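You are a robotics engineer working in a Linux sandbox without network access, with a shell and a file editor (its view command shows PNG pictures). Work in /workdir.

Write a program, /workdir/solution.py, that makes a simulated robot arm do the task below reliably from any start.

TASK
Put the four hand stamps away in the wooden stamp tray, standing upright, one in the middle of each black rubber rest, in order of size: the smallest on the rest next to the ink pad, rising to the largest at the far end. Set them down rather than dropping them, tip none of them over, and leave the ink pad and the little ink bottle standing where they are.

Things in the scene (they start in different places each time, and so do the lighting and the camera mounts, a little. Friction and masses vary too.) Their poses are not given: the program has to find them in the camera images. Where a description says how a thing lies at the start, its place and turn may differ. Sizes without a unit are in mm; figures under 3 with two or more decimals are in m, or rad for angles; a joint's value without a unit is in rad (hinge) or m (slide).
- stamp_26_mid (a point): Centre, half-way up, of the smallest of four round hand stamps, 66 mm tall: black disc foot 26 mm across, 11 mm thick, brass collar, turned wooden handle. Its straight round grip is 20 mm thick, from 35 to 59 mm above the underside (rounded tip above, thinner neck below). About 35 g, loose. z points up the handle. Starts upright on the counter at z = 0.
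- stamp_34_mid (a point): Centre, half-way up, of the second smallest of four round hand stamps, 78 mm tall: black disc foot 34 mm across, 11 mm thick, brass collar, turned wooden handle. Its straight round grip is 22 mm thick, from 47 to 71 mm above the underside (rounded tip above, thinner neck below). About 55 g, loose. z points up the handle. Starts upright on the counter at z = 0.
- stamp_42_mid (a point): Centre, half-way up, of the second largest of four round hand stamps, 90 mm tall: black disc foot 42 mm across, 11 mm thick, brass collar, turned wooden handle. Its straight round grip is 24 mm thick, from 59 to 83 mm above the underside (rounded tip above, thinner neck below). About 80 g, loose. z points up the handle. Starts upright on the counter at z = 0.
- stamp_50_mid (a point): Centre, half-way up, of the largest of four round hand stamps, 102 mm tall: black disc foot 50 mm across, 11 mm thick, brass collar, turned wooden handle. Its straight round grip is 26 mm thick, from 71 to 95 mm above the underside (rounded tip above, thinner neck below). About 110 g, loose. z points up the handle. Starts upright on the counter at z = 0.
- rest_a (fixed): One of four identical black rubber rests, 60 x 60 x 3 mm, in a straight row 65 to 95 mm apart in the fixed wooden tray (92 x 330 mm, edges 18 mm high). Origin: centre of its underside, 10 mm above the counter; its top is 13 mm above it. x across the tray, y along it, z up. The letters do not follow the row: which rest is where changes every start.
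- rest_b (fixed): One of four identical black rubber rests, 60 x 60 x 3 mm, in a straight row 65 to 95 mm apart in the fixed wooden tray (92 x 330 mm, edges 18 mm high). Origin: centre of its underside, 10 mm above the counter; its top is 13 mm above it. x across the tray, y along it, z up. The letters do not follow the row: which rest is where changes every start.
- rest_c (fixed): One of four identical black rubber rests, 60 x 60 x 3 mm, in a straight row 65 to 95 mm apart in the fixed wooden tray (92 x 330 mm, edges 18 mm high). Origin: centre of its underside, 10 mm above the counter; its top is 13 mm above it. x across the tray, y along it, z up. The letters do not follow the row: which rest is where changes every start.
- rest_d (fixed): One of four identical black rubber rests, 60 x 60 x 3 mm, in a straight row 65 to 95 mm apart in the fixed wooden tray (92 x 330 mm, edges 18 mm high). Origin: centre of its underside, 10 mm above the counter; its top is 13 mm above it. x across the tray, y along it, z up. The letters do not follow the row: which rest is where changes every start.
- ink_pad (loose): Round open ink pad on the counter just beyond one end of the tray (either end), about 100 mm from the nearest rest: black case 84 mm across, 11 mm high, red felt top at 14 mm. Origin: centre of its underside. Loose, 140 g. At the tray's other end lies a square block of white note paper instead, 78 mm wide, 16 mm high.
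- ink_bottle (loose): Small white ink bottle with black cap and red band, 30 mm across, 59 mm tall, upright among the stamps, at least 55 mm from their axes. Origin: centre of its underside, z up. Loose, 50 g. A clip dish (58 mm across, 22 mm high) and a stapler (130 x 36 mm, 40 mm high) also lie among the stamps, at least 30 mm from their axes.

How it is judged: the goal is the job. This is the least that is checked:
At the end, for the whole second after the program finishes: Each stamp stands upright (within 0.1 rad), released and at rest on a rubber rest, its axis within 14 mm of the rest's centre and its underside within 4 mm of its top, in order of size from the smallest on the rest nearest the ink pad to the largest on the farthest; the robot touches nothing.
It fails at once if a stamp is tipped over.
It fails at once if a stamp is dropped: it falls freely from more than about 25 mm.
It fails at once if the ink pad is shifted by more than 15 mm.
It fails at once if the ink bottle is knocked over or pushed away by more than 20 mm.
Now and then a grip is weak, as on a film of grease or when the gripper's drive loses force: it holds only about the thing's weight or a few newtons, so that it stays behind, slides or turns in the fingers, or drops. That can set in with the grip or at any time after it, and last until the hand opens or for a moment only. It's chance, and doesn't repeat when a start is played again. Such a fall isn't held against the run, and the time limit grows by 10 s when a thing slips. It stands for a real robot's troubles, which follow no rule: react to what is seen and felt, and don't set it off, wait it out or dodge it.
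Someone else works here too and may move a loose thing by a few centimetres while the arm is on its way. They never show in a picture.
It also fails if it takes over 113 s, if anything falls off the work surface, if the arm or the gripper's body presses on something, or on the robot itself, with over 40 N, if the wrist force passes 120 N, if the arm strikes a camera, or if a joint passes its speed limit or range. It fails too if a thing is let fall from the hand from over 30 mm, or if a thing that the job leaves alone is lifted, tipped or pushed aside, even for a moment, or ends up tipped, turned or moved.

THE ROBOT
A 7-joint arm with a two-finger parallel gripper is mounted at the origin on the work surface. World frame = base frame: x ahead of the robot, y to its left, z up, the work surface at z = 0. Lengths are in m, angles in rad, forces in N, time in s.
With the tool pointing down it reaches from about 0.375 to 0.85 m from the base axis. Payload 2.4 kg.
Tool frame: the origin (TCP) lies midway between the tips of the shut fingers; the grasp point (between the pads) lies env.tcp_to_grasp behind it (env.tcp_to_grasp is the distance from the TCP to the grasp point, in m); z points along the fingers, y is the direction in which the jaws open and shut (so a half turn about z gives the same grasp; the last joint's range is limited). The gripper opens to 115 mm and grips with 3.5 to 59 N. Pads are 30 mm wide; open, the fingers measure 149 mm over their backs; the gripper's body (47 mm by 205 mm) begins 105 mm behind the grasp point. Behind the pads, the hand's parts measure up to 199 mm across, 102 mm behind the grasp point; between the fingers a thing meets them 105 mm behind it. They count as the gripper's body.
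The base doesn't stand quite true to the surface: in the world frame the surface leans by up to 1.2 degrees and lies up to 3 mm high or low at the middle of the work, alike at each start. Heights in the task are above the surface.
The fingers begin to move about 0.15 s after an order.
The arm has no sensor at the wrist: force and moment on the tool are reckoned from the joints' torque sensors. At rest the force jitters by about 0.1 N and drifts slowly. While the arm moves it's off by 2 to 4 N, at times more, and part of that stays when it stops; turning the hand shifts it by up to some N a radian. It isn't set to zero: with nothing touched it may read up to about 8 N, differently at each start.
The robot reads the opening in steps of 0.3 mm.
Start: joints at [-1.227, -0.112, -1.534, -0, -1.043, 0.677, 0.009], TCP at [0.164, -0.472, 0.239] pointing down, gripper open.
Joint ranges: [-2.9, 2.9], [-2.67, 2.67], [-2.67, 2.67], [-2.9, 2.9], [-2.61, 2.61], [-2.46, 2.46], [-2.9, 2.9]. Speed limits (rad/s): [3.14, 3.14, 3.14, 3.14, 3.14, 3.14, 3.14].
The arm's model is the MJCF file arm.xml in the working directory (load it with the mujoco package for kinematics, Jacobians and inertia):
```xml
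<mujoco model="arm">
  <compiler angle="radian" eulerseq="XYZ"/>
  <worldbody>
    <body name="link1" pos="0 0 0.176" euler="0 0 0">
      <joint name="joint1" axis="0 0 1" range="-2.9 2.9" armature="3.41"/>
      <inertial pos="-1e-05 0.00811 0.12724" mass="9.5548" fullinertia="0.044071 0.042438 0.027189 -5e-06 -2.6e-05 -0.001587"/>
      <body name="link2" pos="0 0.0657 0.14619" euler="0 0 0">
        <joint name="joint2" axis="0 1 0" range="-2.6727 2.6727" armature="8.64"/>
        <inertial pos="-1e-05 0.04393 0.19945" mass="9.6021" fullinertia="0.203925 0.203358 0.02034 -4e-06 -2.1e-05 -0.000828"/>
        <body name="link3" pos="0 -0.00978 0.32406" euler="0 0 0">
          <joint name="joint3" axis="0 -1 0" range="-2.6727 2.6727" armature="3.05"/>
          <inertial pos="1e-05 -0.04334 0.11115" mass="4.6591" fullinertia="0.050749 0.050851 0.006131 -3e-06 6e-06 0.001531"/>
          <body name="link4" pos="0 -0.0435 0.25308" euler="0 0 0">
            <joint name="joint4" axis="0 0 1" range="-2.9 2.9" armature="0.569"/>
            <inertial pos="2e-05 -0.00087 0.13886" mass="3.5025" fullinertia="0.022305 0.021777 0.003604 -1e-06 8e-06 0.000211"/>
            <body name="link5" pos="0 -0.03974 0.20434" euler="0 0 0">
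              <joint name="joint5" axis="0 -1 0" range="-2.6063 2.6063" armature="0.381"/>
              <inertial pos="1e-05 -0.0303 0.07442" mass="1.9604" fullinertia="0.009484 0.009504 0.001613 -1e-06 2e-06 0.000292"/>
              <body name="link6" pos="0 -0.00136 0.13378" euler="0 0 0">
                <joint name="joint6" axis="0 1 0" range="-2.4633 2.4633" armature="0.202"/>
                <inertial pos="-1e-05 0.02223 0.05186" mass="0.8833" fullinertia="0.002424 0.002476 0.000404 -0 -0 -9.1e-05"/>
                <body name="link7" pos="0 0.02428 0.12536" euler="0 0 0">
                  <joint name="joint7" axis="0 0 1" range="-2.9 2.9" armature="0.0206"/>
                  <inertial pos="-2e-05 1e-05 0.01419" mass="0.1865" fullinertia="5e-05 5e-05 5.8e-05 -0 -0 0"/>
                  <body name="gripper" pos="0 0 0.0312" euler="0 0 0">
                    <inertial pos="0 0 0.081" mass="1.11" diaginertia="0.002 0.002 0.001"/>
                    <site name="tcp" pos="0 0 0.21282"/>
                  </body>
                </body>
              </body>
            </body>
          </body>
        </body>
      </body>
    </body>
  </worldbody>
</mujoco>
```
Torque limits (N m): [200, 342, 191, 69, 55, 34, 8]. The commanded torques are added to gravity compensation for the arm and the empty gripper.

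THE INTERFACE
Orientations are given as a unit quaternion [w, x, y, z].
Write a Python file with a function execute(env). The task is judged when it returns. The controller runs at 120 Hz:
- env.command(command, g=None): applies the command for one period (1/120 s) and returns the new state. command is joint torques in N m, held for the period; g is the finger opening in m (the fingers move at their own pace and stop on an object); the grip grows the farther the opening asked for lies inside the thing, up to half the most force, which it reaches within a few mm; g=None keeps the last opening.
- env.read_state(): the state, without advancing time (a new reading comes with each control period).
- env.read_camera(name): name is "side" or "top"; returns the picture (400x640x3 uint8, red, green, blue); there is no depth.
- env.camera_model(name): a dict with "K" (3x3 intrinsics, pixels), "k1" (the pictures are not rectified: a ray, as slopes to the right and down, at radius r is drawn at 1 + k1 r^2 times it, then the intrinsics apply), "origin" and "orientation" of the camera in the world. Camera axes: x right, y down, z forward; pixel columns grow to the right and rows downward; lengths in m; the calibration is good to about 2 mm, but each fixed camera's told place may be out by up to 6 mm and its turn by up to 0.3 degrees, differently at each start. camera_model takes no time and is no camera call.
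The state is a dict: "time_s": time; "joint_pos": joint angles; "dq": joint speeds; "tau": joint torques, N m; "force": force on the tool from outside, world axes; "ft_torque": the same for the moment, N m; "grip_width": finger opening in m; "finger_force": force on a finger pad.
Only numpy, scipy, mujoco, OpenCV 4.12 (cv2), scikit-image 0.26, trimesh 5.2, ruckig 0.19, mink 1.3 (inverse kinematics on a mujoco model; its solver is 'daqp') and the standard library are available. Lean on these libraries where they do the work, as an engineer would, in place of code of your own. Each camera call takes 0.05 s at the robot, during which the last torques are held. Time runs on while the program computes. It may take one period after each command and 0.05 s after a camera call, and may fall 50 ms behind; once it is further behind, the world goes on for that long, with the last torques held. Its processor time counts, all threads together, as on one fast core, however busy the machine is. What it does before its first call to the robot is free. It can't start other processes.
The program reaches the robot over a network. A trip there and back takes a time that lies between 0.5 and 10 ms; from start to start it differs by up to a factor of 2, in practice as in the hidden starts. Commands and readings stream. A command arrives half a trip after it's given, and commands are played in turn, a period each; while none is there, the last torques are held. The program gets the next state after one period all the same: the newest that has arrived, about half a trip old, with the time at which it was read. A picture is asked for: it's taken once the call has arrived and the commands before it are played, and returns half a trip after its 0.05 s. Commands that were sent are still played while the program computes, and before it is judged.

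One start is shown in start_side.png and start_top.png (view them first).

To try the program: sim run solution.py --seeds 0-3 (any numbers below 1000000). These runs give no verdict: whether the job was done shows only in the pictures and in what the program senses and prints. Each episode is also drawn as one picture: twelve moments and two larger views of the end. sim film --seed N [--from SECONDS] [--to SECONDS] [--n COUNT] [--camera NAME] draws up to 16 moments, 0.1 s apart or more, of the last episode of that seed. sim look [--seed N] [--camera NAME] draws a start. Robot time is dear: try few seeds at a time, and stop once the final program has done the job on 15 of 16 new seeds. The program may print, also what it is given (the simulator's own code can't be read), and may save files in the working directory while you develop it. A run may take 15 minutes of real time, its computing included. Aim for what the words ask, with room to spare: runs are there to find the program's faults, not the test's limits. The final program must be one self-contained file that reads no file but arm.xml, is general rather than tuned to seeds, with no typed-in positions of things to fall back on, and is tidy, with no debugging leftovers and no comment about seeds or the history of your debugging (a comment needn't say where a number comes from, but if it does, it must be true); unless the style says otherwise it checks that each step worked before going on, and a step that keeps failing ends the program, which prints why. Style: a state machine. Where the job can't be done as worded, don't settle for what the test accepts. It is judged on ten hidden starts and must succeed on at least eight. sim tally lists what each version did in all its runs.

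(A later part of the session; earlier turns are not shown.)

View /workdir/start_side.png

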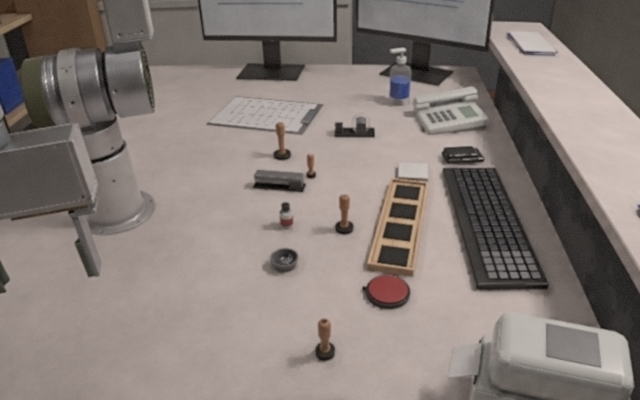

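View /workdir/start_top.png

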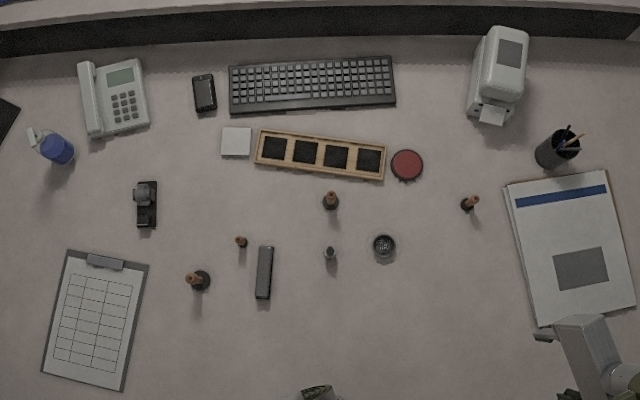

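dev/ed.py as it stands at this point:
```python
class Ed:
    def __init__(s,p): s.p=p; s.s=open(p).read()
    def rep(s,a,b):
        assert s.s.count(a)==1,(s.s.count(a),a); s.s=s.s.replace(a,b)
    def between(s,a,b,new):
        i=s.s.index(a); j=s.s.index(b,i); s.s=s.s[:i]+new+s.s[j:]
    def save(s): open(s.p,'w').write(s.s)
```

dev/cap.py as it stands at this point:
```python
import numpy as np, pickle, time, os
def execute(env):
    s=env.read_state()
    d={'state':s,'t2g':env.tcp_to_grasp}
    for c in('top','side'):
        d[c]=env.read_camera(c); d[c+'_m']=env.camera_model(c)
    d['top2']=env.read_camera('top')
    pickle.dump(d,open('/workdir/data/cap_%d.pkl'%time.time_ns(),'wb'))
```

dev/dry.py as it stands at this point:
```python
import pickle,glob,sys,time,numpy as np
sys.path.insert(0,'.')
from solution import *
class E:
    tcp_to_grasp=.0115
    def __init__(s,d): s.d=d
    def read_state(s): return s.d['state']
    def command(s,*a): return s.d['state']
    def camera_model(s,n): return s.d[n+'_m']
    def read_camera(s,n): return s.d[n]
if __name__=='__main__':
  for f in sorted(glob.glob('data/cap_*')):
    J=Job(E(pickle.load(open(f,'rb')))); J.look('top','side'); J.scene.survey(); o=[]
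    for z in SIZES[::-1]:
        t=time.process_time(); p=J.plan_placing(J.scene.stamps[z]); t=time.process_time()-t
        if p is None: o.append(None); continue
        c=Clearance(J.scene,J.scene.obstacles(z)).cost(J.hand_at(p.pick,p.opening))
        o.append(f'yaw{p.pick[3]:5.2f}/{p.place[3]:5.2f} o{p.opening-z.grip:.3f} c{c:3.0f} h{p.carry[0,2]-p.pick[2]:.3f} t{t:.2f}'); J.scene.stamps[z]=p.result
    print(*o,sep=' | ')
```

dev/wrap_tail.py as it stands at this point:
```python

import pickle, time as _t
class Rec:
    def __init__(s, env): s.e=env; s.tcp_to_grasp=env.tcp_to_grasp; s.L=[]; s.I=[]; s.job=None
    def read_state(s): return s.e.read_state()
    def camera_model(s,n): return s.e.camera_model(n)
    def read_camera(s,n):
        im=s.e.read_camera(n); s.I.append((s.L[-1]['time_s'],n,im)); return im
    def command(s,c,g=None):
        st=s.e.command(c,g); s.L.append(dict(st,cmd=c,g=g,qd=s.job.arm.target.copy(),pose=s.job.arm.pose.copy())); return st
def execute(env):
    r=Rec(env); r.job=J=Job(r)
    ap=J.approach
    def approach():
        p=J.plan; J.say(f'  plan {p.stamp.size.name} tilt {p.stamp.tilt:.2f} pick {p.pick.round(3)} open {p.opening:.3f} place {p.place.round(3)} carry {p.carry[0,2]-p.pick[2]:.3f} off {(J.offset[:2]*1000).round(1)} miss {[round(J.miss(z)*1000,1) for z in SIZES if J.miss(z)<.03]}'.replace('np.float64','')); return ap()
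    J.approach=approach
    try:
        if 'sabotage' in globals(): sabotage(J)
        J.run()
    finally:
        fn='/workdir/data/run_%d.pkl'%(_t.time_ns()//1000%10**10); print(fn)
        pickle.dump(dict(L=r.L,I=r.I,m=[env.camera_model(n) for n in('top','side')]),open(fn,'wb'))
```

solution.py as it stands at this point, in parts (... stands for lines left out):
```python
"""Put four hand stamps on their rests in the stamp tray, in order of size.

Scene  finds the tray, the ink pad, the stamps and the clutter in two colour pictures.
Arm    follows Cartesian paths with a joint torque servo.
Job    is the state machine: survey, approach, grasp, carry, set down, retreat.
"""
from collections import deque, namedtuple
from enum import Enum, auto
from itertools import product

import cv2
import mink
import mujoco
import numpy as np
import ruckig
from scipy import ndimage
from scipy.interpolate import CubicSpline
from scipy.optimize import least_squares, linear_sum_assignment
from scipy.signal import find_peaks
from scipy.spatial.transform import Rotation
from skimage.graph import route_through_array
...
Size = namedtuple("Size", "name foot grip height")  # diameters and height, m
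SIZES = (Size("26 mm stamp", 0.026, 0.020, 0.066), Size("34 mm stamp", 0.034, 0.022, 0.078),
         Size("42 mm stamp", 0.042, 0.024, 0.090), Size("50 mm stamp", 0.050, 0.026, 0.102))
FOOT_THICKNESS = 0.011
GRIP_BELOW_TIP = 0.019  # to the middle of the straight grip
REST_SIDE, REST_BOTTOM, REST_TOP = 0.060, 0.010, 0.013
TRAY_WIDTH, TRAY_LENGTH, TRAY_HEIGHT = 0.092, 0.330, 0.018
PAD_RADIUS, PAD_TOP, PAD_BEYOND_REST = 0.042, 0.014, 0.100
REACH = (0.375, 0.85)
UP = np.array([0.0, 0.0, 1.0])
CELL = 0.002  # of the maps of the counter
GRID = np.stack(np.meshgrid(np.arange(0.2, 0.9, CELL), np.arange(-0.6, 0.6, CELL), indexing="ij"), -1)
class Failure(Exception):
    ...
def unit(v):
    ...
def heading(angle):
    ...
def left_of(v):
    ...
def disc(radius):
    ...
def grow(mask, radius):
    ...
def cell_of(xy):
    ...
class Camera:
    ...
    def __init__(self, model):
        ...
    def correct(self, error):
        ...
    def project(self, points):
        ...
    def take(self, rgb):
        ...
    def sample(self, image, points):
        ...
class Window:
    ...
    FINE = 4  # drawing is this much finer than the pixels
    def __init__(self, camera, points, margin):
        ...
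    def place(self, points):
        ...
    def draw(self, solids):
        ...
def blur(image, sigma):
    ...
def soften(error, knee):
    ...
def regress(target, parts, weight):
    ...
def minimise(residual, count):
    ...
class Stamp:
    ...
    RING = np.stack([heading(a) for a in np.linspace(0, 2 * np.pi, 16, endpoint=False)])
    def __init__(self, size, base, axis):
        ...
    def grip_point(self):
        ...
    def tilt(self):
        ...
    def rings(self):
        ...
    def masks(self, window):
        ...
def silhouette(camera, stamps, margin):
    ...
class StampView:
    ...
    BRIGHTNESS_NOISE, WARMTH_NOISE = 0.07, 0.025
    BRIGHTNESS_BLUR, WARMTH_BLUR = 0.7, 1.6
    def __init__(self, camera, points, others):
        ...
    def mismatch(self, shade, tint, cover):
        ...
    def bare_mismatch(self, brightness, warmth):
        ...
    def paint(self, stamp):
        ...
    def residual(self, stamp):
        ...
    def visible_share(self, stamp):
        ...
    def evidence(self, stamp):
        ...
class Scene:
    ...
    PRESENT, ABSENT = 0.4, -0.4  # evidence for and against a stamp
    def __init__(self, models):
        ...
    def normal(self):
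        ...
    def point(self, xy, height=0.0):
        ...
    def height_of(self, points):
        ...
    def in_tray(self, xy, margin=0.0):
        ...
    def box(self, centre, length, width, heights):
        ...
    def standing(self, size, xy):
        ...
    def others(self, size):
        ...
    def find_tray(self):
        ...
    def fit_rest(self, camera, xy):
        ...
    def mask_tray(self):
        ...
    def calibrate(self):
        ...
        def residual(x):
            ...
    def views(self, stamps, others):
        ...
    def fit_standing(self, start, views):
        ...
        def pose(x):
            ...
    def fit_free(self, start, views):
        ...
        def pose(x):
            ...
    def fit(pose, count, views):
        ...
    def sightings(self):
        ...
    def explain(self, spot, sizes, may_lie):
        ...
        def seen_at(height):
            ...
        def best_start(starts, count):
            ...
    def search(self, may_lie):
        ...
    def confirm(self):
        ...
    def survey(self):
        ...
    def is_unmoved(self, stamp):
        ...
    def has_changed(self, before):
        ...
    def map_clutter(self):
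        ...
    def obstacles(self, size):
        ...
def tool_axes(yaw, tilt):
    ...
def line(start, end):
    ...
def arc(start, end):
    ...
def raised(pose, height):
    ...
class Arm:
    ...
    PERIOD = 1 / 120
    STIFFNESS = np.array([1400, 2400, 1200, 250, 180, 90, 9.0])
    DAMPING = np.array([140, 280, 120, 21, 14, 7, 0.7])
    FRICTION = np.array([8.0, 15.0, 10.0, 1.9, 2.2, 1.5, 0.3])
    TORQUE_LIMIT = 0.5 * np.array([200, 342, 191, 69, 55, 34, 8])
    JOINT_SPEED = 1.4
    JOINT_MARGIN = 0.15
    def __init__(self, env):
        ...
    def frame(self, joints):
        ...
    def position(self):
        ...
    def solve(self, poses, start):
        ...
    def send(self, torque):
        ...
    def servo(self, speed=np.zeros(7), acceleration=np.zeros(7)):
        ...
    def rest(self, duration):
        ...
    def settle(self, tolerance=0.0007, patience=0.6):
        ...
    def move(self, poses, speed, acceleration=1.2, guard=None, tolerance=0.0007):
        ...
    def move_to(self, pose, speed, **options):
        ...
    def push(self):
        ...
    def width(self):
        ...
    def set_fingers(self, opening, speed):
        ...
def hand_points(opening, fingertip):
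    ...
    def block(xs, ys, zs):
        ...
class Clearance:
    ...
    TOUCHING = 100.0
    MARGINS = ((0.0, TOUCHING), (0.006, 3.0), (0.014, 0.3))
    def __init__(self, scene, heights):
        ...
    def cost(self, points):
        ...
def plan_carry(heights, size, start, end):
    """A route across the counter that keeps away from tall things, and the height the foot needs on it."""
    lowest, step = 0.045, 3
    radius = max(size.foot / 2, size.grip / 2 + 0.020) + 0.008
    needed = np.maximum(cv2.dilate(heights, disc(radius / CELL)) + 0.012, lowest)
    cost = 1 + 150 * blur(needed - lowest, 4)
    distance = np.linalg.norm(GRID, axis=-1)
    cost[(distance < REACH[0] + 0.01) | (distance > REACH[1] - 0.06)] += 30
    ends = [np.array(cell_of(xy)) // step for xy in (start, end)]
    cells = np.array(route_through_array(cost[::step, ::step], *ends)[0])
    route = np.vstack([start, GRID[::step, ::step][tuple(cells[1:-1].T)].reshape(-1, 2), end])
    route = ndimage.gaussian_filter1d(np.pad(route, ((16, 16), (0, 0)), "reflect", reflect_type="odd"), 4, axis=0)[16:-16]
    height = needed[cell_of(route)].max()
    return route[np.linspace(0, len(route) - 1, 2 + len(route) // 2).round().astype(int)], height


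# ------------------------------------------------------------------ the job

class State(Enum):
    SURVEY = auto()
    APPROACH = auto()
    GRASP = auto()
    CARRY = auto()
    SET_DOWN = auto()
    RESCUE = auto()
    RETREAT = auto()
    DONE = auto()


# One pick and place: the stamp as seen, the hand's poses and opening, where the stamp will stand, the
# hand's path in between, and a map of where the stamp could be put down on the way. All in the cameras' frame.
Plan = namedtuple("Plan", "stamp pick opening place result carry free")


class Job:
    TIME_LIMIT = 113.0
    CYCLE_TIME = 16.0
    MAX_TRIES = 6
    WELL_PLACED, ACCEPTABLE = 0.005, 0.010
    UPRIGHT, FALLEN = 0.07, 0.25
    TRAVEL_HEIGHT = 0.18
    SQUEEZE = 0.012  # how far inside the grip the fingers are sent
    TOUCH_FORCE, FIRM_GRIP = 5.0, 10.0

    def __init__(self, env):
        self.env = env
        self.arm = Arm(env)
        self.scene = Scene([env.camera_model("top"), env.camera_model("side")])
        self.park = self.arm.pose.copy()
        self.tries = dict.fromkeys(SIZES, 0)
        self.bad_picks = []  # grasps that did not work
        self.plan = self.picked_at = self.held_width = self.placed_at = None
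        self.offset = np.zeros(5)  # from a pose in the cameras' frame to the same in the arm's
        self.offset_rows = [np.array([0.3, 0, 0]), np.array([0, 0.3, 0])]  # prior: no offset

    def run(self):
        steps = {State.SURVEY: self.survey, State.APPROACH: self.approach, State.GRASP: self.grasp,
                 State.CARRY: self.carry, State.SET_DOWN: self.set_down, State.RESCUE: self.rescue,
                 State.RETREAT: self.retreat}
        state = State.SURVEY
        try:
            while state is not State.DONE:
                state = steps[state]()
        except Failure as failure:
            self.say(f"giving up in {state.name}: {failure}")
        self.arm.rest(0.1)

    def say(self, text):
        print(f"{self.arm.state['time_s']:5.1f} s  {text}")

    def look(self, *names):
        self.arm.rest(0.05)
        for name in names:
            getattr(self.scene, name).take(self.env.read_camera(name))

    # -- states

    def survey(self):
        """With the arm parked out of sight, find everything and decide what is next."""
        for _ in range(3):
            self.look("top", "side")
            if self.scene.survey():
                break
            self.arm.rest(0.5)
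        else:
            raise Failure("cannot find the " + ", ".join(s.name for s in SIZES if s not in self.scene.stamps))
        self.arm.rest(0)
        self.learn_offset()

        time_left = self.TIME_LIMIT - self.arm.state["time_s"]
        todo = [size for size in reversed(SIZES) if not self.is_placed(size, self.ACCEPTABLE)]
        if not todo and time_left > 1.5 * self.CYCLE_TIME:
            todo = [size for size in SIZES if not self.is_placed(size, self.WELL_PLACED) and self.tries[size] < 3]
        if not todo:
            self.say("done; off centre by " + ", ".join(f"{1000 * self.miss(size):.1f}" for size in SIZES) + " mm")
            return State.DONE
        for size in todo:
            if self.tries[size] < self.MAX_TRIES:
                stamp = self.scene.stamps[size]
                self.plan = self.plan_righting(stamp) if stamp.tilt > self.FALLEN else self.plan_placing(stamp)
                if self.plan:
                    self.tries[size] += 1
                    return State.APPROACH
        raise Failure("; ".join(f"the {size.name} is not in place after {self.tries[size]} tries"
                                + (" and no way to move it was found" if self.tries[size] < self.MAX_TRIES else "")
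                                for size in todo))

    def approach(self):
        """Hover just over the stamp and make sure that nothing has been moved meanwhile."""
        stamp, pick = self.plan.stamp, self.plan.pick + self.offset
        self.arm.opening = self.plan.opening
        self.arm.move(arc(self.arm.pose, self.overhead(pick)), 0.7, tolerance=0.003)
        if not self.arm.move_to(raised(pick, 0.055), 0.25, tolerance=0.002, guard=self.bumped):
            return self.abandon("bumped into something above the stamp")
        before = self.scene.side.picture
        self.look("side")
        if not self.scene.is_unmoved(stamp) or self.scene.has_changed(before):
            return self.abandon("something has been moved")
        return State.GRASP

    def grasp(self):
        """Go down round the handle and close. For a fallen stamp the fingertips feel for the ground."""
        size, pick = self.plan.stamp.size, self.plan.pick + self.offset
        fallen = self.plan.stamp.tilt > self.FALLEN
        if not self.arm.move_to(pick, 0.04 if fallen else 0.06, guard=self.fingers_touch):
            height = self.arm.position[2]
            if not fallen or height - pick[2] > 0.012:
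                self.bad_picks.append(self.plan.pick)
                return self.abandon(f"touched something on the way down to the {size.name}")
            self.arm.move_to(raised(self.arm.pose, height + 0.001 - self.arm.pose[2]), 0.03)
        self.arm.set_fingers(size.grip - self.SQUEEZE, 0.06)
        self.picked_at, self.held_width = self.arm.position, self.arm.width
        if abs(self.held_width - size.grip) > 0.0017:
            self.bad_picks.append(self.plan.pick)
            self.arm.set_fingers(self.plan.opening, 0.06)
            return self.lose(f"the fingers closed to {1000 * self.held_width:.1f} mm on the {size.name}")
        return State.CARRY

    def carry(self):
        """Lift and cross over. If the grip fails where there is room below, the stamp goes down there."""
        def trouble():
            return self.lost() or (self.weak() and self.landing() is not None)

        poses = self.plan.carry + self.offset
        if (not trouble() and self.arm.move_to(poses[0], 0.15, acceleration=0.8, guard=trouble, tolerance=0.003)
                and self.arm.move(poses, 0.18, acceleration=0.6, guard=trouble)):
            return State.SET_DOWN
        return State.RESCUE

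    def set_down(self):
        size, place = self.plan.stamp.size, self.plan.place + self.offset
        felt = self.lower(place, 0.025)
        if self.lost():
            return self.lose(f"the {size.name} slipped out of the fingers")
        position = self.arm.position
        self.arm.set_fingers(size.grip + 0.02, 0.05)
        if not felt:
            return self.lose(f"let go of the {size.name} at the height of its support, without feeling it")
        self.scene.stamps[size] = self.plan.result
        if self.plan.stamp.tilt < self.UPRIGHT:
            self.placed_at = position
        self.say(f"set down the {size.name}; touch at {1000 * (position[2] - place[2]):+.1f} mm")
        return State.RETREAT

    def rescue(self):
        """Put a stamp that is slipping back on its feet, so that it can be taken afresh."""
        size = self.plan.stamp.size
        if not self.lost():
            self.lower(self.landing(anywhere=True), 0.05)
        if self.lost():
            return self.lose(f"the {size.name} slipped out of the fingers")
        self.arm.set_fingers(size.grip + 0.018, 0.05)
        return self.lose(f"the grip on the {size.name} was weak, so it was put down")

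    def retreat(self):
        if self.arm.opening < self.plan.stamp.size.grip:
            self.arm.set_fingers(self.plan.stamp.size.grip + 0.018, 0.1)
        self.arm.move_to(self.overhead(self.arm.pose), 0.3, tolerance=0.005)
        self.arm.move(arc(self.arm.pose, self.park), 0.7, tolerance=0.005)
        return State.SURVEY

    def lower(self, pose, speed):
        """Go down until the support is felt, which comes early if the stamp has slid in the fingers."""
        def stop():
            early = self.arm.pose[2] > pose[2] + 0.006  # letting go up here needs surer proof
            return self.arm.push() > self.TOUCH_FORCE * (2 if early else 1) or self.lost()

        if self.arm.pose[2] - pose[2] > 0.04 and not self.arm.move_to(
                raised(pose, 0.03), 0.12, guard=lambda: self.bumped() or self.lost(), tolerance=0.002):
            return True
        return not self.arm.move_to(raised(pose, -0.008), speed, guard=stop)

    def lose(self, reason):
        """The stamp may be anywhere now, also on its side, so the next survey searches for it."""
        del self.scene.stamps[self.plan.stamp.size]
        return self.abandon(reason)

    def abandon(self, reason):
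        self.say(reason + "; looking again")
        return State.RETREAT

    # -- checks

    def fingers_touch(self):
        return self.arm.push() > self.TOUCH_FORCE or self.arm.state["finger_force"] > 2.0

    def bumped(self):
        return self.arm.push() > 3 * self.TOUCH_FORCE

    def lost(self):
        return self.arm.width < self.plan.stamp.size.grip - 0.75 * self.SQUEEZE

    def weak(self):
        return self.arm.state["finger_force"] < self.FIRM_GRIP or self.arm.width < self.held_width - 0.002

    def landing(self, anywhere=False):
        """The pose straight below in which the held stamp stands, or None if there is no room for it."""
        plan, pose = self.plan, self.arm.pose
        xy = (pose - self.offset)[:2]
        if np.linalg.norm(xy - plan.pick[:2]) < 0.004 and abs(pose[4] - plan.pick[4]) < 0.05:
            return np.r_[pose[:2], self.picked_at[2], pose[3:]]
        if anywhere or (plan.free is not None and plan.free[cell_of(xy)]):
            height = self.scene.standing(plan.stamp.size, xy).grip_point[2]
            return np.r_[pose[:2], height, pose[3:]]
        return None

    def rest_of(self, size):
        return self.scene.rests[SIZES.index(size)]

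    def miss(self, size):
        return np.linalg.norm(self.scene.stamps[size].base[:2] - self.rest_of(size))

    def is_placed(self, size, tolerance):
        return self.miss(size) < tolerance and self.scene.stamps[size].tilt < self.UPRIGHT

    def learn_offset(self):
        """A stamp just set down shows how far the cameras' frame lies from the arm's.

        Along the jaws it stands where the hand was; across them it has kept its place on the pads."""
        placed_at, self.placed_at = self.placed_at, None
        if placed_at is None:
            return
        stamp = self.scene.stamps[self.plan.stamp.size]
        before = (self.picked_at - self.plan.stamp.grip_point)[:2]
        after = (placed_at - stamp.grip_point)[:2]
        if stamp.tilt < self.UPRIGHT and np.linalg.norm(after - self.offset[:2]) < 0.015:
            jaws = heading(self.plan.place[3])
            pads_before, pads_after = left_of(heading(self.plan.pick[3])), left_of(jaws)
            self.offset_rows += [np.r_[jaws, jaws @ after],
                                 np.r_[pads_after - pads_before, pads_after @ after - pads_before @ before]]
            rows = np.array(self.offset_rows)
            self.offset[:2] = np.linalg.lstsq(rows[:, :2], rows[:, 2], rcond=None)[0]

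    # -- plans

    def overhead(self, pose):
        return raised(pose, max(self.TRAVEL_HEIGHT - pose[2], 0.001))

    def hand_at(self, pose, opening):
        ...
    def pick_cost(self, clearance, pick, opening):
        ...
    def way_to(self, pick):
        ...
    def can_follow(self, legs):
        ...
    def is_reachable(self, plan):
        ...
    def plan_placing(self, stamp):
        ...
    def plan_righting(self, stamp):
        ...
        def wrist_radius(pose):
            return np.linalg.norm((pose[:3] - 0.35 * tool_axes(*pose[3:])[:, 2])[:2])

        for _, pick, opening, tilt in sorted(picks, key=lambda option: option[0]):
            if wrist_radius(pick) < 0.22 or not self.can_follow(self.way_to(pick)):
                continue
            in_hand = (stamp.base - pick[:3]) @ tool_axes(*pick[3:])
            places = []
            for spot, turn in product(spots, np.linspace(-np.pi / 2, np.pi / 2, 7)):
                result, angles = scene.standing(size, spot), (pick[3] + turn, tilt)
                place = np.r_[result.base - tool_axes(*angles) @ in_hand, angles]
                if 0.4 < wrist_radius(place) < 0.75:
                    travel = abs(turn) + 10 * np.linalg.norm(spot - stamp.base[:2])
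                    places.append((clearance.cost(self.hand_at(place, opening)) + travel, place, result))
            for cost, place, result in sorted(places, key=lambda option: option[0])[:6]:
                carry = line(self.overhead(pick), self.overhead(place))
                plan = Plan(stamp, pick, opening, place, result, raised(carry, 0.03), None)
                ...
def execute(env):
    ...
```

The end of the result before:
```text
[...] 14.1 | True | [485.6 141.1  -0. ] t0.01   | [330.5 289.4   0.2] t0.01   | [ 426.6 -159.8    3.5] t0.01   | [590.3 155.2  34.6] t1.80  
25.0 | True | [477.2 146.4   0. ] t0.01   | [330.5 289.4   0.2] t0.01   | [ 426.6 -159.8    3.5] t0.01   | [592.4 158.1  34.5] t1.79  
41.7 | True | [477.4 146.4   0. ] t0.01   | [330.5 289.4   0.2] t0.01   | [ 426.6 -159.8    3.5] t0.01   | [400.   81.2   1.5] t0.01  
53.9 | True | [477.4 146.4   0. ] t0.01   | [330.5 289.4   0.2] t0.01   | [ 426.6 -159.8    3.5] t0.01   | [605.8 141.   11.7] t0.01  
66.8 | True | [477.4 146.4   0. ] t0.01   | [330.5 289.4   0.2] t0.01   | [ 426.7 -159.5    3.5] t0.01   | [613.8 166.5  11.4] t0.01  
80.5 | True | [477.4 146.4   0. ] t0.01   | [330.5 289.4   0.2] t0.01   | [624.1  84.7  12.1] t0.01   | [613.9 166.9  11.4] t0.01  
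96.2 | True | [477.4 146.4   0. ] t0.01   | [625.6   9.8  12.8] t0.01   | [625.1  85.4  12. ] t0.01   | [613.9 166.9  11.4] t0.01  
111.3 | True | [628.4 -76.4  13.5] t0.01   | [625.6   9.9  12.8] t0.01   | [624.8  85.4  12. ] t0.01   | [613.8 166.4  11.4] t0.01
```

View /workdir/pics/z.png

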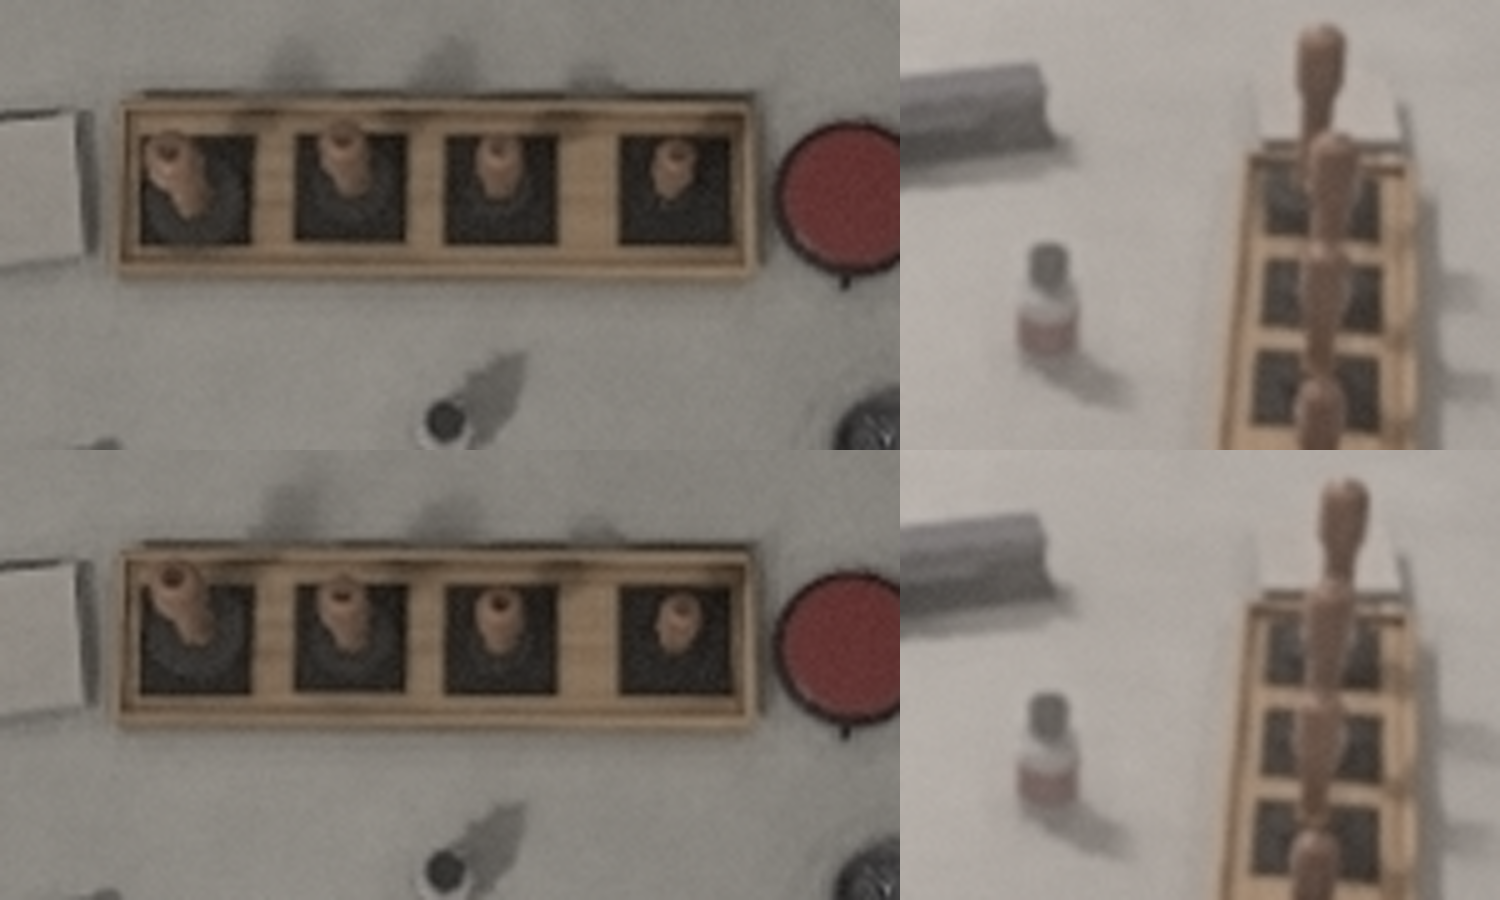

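```bash
cd /workdir; cat > dev/e8.py <<'E'
from ed import Ed
e=Ed('solution.py')
e.between("        self.offset = np.zeros(5)","\n    def run","")
e.rep("        self.arm.rest(0)\n        self.learn_offset()\n","        self.arm.rest(0)\n")
e.between("    def learn_offset","    # -- plans","")
e.s=e.s.replace(" + self.offset","").replace("(pose - self.offset)[:2]","pose[:2]")
e.rep("""        if self.plan.stamp.tilt < self.UPRIGHT:
            self.placed_at = position
""","")
e.rep("self.plan = self.picked_at = self.held_width = self.placed_at = None","self.plan = self.picked_at = self.held_width = None")
e.rep("self.picked_at, self.held_width = self.arm.position, self.arm.width","self.picked_at, self.held_width = self.arm.pose.copy(), self.arm.width")
e.rep("and a map of where the stamp could be put down on the way. All in the cameras' frame.","and a map of where the stamp could be put down on the way.")
e.between("    def carry(self):","    def set_down",'''    def carry(self):
        """Lift and cross over. If the grip fails where there is room below, the stamp goes down there."""
        def trouble():
            return self.lost() or (self.weak() and (self.over_pick() or self.plan.free[cell_of(self.arm.pose[:2])]))

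        poses = self.plan.carry
        if (not trouble() and self.arm.move_to(poses[0], 0.15, acceleration=0.8, guard=trouble, tolerance=0.003)
                and self.arm.move(poses, 0.18, acceleration=0.6, guard=trouble)):
            return State.SET_DOWN
        return State.RESCUE

''')
e.rep("felt = self.lower(place, 0.025)","felt = self.lower(place, 0.025, 0.012)")
e.between("    def rescue(self):","    def retreat",'''    def rescue(self):
        """Put a stamp that is slipping back on its feet, so that it can be taken afresh."""
        size, back = self.plan.stamp.size, self.over_pick()
        if not self.lost():
            below = np.r_[self.scene.standing(size, self.arm.pose[:2]).grip_point, self.arm.pose[3:]]
            below[:2] = self.arm.pose[:2]
            self.lower(self.picked_at if back else below, 0.05, 0.0 if back else 0.006)
        if self.lost():
            return self.lose(f"the {size.name} slipped out of the fingers")
        self.arm.set_fingers(self.plan.opening if back else size.grip + 0.018, 0.06)
        reason = f"the grip on the {size.name} was weak, so it was put down"
        if back and self.plan.stamp.tilt < self.UPRIGHT and self.tries[size] < self.MAX_TRIES:
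            self.tries[size] += 1
            self.say(reason + "; gripping again")
            return State.GRASP
        return self.lose(reason)

''')
e.rep("""            below = np.r_[self.scene.standing(size, self.arm.pose[:2]).grip_point, self.arm.pose[3:]]
            below[:2] = self.arm.pose[:2]
""","""            below = self.arm.pose.copy()
            below[2] = self.scene.standing(size, below[:2]).grip_point[2]
""")
e.rep("def lower(self, pose, speed):","def lower(self, pose, speed, beyond):")
e.rep("raised(pose, -0.008), speed","raised(pose, -beyond), speed")
e.between("    def landing(","    def rest_of",'''    def over_pick(self):
        apart = np.abs(self.arm.pose - self.picked_at)
        return apart[:2].max() < 0.003 and apart[3:].max() < 0.05

''')
e.rep("raised(carry, 0.03), None)","raised(carry, 0.03), np.zeros(heights.shape, bool))")
e.rep("Job    is the state machine: survey, approach, grasp, carry, set down, retreat.","Job    is the state machine: survey, approach, grasp, carry, set down (or rescue), retreat.")
e.save()
E
python dev/e8.py; grep -n offset solution.py; sed -i 's/ off {(J.offset\[:2\]\*1000).round(1)}//' dev/wrap_tail.py
mkdir data/old; mv data/cap_* data/old; sim run dev/cap.py --seeds 100-131 | tail -1
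OMP_NUM_THREADS=1 python dev/tv.py > /tmp/tv; grep -v '^  ' /tmp/tv | cut -c1-60;  grep -o -E 'ev \[[^]]*\]' /tmp/tv | sort | head -4;  grep -o -E ' g \[[^]]*\]' /tmp/tv | grep -E ' (89|9[0-9])\.'; grep -c tilt0.0 /tmp/tv; OMP_NUM_THREADS=1 python dev/dry.py
```

View /workdir/pics/z.png

```text
298:        offset = xy - self.tray_centre
299:        return ((np.abs(offset @ self.along) < TRAY_LENGTH / 2 + margin)
300:                & (np.abs(offset @ left_of(self.along)) < TRAY_WIDTH / 2 + margin))
32 run
0 True 1.57 plane [ -1.19 -16.86  -9.62] cam [-1.21 -2.39 -0
1 True 1.17 plane [ -0.22 -12.02 -10.92] cam [ 0.49  0.59 -1
2 True 1.53 plane [ 0.28 -7.71 -6.9 ] cam [-2.35 -0.84  0.99
3 True 1.2 plane [ -0.58 -11.83 -13.63] cam [-0.63 -1.62  0.
4 True 1.61 plane [ -0.86 -11.99  -7.27] cam [-1.99 -2.45  0
5 True 1.49 plane [ -0.19 -19.91 -11.57] cam [-0.21 -0.9   0
6 True 1.31 plane [  0.07  -7.12 -14.93] cam [-0.21  0.96 -2
7 True 1.06 plane [ -0.62  -7.02 -14.92] cam [ 1.26  0.02 -1
8 True 1.71 plane [  0.39  -7.92 -11.15] cam [ 1.37  0.9   0
9 True 1.91 plane [  0.98  -6.79 -15.64] cam [ 0.8   2.22 -1
10 True 1.74 plane [ -0.68 -11.84 -12.81] cam [ 3.7  -1.05  
11 True 1.6 plane [  0.28 -10.67 -11.38] cam [ 1.62  0.86  0
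12 True 1.81 plane [ -0.25 -12.03  -9.08] cam [-1.85 -1.13 -
13 True 1.94 plane [ -1.05 -12.29 -10.89] cam [-0.11 -1.83  
14 True 1.91 plane [  0.87 -13.41  -8.36] cam [ 1.77  1.72 -
15 True 1.35 plane [-0.81 -7.73 -9.04] cam [ 0.56 -1.23  0.1
16 True 1.34 plane [ -0.75 -16.45  -3.71] cam [ 2.16 -0.58  
17 True 1.58 plane [ -0.54  -9.77 -10.88] cam [ 1.17 -1.77  
18 True 1.32 plane [ -0.52  -8.53 -14.81] cam [ 2.18 -0.76  
19 True 1.37 plane [-0.07 -9.06 -6.98] cam [ 0.57 -0.39  0.3
20 True 1.66 plane [ -0.53 -10.34 -13.09] cam [-1.01 -0.32 -
21 True 1.41 plane [  0.27  -9.57 -10.13] cam [ 2.45  1.82 -
22 True 1.51 plane [ -0.72 -13.   -11.65] cam [ 2.49 -1.04  
23 True 1.27 plane [ -0.65 -13.34  -6.44] cam [-0.75 -2.11  
24 True 1.21 plane [  0.65 -13.21 -10.98] cam [-3.42  0.29 -
25 True 1.16 plane [ -0.2  -12.88 -14.16] cam [ 1.55  0.63 -
26 True 1.51 plane [  0.27  -4.25 -12.97] cam [-0.83 -0.06 -
27 True 1.0 plane [  0.41 -12.02  -9.36] cam [-0.12  0.5  -0
28 True 1.41 plane [ -0.59 -15.75 -11.85] cam [-0.05 -1.36  
29 True 1.78 plane [ -0.55 -10.26 -12.54] cam [-0.97 -0.92 -
30 True 1.21 plane [ -0.93 -13.32  -8.57] cam [-0.11 -2.18  
31 True 1.15 plane [ -0.26 -13.5  -12.07] cam [ 1.34  0.27 -
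[ -0.26 -11.33 -10.88] [0.55 3.28 2.78]
ev [0.76 0.86]
ev [0.79 0.89]
ev [0.82 0.76]
ev [0.82 0.82]
 g [100.  92.  76.  54.]
 g [ 51.  72.  91. 100.]
 g [100.  99.  68.  33.]
 g [ 67.  92. 100.  73.]
128
yaw 0.08/ 0.08 o0.030 c  0 h0.045 t0.12 | yaw 0.08/ 0.08 o0.030 c  0 h0.045 t0.10 | yaw 0.26/ 0.08 o0.030 c  3 h0.076 t0.17 | yaw 0.26/ 0.08 o0.030 c  0 h0.076 t0.13
yaw-0.26/-0.26 o0.030 c  0 h0.045 t0.11 | yaw 0.44/-0.26 o0.030 c  0 h0.068 t0.09 | yaw 0.27/-0.26 o0.030 c  0 h0.076 t0.10 | yaw-0.26/-0.26 o0.030 c  0 h0.045 t0.09
yaw 0.13/ 0.13 o0.030 c  0 h0.076 t0.10 | yaw 0.13/ 0.13 o0.030 c  0 h0.045 t0.14 | yaw 0.13/ 0.13 o0.030 c  0 h0.045 t0.09 | yaw 0.13/ 0.13 o0.030 c  0 h0.052 t0.10
yaw 0.03/ 0.03 o0.030 c  0 h0.045 t0.15 | yaw 0.03/ 0.03 o0.030 c  0 h0.045 t0.12 | yaw 0.03/ 0.03 o0.030 c  0 h0.045 t0.15 | yaw 0.03/ 0.03 o0.030 c  0 h0.045 t0.17
yaw-0.12/-0.12 o0.030 c  0 h0.045 t0.10 | yaw-0.12/-0.12 o0.030 c  0 h0.045 t0.10 | yaw 2.49/ 3.02 o0.030 c  0 h0.076 t0.14 | yaw-1.17/-0.12 o0.030 c  0 h0.076 t0.11
yaw 0.03/ 0.03 o0.030 c  0 h0.045 t0.14 | yaw 0.03/ 0.03 o0.030 c  0 h0.045 t0.11 | yaw 0.03/ 0.03 o0.030 c  0 h0.076 t0.10 | yaw 0.03/ 0.03 o0.030 c  0 h0.045 t0.10
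yaw 0.22/ 0.22 o0.030 c  0 h0.045 t0.11 | yaw 0.22/ 0.22 o0.030 c  0 h0.045 t0.11 | yaw 0.22/ 0.22 o0.030 c  0 h0.045 t0.10 | yaw 0.22/ 0.22 o0.030 c  0 h0.045 t0.11
yaw 0.09/ 0.09 o0.030 c  0 h0.045 t0.14 | yaw 0.09/ 0.09 o0.030 c  0 h0.076 t0.21 | yaw 0.09/ 0.09 o0.030 c  0 h0.045 t0.17 | yaw 0.09/ 0.09 o0.030 c  0 h0.045 t0.14
yaw 0.22/ 0.22 o0.030 c  1 h0.045 t0.12 | yaw 0.22/ 0.22 o0.030 c  0 h0.076 t0.11 | yaw 0.22/ 0.22 o0.030 c  0 h0.045 t0.16 | yaw 0.22/ 0.22 o0.030 c  0 h0.045 t0.15
yaw 0.23/ 0.23 o0.030 c  0 h0.045 t0.16 | yaw 0.23/ 0.23 o0.030 c  0 h0.045 t0.20 | yaw-0.12/ 0.23 o0.030 c  1 h0.076 t0.10 | yaw-0.12/ 0.23 o0.030 c  0 h0.076 t0.11
yaw-0.05/-0.05 o0.030 c  0 h0.045 t0.11 | yaw-0.05/-0.05 o0.030 c  0 h0.045 t0.13 | yaw 0.30/-0.05 o0.030 c  0 h0.076 t0.10 | yaw 0.47/-0.05 o0.030 c  0 h0.076 t0.11
yaw-0.40/-0.40 o0.030 c  0 h0.045 t0.12 | yaw-0.40/-0.40 o0.030 c  0 h0.045 t0.12 | yaw-0.40/-0.40 o0.030 c  0 h0.045 t0.11 | yaw-0.40/-0.40 o0.030 c  0 h0.045 t0.19
yaw-0.18/-0.18 o0.030 c  0 h0.076 t0.14 | yaw-0.18/-0.18 o0.030 c  0 h0.045 t0.09 | yaw-0.18/-0.18 o0.030 c  0 h0.045 t0.10 | yaw-0.18/-0.18 o0.030 c  0 h0.045 t0.11
yaw 0.29/ 0.29 o0.030 c  0 h0.060 t0.20 | yaw 0.29/ 0.29 o0.030 c  0 h0.076 t0.12 | yaw 0.29/ 0.29 o0.030 c  0 h0.045 t0.14 | yaw 0.29/ 0.29 o0.030 c  0 h0.045 t0.11
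yaw-0.15/-0.15 o0.030 c  0 h0.045 t0.21 | yaw-0.15/-0.15 o0.030 c  0 h0.052 t0.10 | yaw-0.67/-0.15 o0.018 c  6 h0.076 t0.09 | yaw-0.67/-0.15 o0.030 c  0 h0.076 t0.09
yaw 0.06/ 0.06 o0.030 c  0 h0.045 t0.12 | yaw 0.06/ 0.06 o0.030 c  0 h0.045 t0.11 | yaw-1.17/ 0.06 o0.030 c  0 h0.076 t0.11 | yaw 0.06/ 0.06 o0.030 c  0 h0.045 t0.11
yaw-0.09/-0.09 o0.030 c  0 h0.060 t0.14 | yaw-0.09/-0.09 o0.030 c  0 h0.045 t0.13 | yaw-0.09/-0.09 o0.030 c  1 h0.045 t0.14 | yaw 1.83/ 3.06 o0.030 c  0 h0.068 t0.19
yaw-0.19/-0.19 o0.030 c  0 h0.045 t0.13 | yaw-0.19/-0.19 o0.030 c  0 h0.045 t0.14 | yaw-0.01/-0.19 o0.030 c 16 h0.076 t0.19 | yaw-0.19/-0.19 o0.030 c  0 h0.045 t0.18
yaw-0.04/-0.04 o0.030 c  0 h0.045 t0.11 | yaw-0.04/-0.04 o0.030 c  0 h0.045 t0.14 | yaw-0.04/-0.04 o0.030 c  0 h0.052 t0.10 | yaw 0.66/-0.04 o0.030 c  3 h0.045 t0.12
yaw 0.20/ 0.20 o0.030 c  0 h0.045 t0.10 | yaw 0.20/ 0.20 o0.030 c  0 h0.045 t0.12 | yaw 0.20/ 0.20 o0.030 c  0 h0.045 t0.11 | yaw 0.20/ 0.20 o0.030 c  0 h0.045 t0.15
yaw-0.09/-0.09 o0.030 c  0 h0.045 t0.10 | yaw-0.09/-0.09 o0.030 c  0 h0.045 t0.10 | yaw-0.09/-0.09 o0.030 c  0 h0.045 t0.17 | yaw-0.09/-0.09 o0.030 c  0 h0.045 t0.09
yaw 0.02/ 0.02 o0.030 c  0 h0.052 t0.12 | yaw-0.85/ 0.02 o0.030 c  1 h0.076 t0.11 | yaw-1.20/ 0.02 o0.030 c  0 h0.076 t0.16 | yaw 0.02/ 0.02 o0.030 c  0 h0.045 t0.13
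yaw-0.22/-0.22 o0.030 c  0 h0.052 t0.12 | yaw 2.39/ 2.92 o0.030 c  0 h0.076 t0.14 | yaw-0.22/-0.22 o0.030 c  0 h0.045 t0.10 | yaw-0.22/-0.22 o0.030 c  0 h0.045 t0.09
yaw-0.20/-0.20 o0.030 c  0 h0.045 t0.11 | yaw-1.07/-0.20 o0.030 c  1 h0.076 t0.11 | yaw-0.55/-0.20 o0.018 c 18 h0.076 t0.10 | yaw-0.20/-0.20 o0.030 c  0 h0.045 t0.10
yaw 0.08/ 0.08 o0.030 c  0 h0.045 t0.17 | yaw 0.08/ 0.08 o0.030 c  0 h0.045 t0.17 | yaw 0.08/ 0.08 o0.030 c  0 h0.045 t0.17 | yaw 0.08/ 0.08 o0.030 c  0 h0.045 t0.20
yaw-0.10/-0.10 o0.030 c  0 h0.045 t0.11 | yaw-0.10/-0.10 o0.030 c  0 h0.052 t0.12 | yaw-0.10/-0.10 o0.030 c  0 h0.052 t0.10 | yaw-0.27/-0.10 o0.030 c  0 h0.076 t0.12
yaw 0.25/ 0.25 o0.030 c  0 h0.045 t0.15 | yaw 0.25/ 0.25 o0.030 c  0 h0.045 t0.12 | yaw 1.13/ 0.25 o0.030 c  6 h0.076 t0.12 | yaw 0.25/ 0.25 o0.030 c  0 h0.045 t0.13
yaw 0.27/ 0.27 o0.030 c  0 h0.045 t0.12 | yaw 1.32/ 0.27 o0.030 c  1 h0.076 t0.10 | yaw-0.60/ 0.27 o0.030 c  0 h0.076 t0.12 | yaw 0.62/ 0.27 o0.030 c  0 h0.045 t0.13
yaw 0.08/ 0.08 o0.030 c  0 h0.045 t0.15 | yaw 0.08/ 0.08 o0.030 c  0 h0.045 t0.11 | yaw 0.08/ 0.08 o0.030 c  0 h0.045 t0.11 | yaw-0.44/ 0.08 o0.030 c  0 h0.045 t0.15
yaw-0.03/-0.03 o0.030 c  0 h0.045 t0.12 | yaw-0.03/-0.03 o0.030 c  0 h0.045 t0.11 | yaw-0.03/-0.03 o0.030 c  0 h0.045 t0.11 | yaw-0.03/-0.03 o0.030 c  0 h0.045 t0.10
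yaw-0.02/-0.02 o0.030 c  1 h0.076 t0.16 | yaw-0.02/-0.02 o0.030 c  2 h0.076 t0.15 | yaw-0.02/-0.02 o0.030 c  0 h0.045 t0.16 | yaw-0.02/-0.02 o0.030 c  0 h0.045 t0.15
yaw-0.03/-0.03 o0.030 c  0 h0.045 t0.18 | yaw-0.03/-0.03 o0.030 c  0 h0.045 t0.17 | yaw-0.03/-0.03 o0.030 c  0 h0.045 t0.18 | yaw-0.03/-0.03 o0.030 c  0 h0.045 t0.19
```

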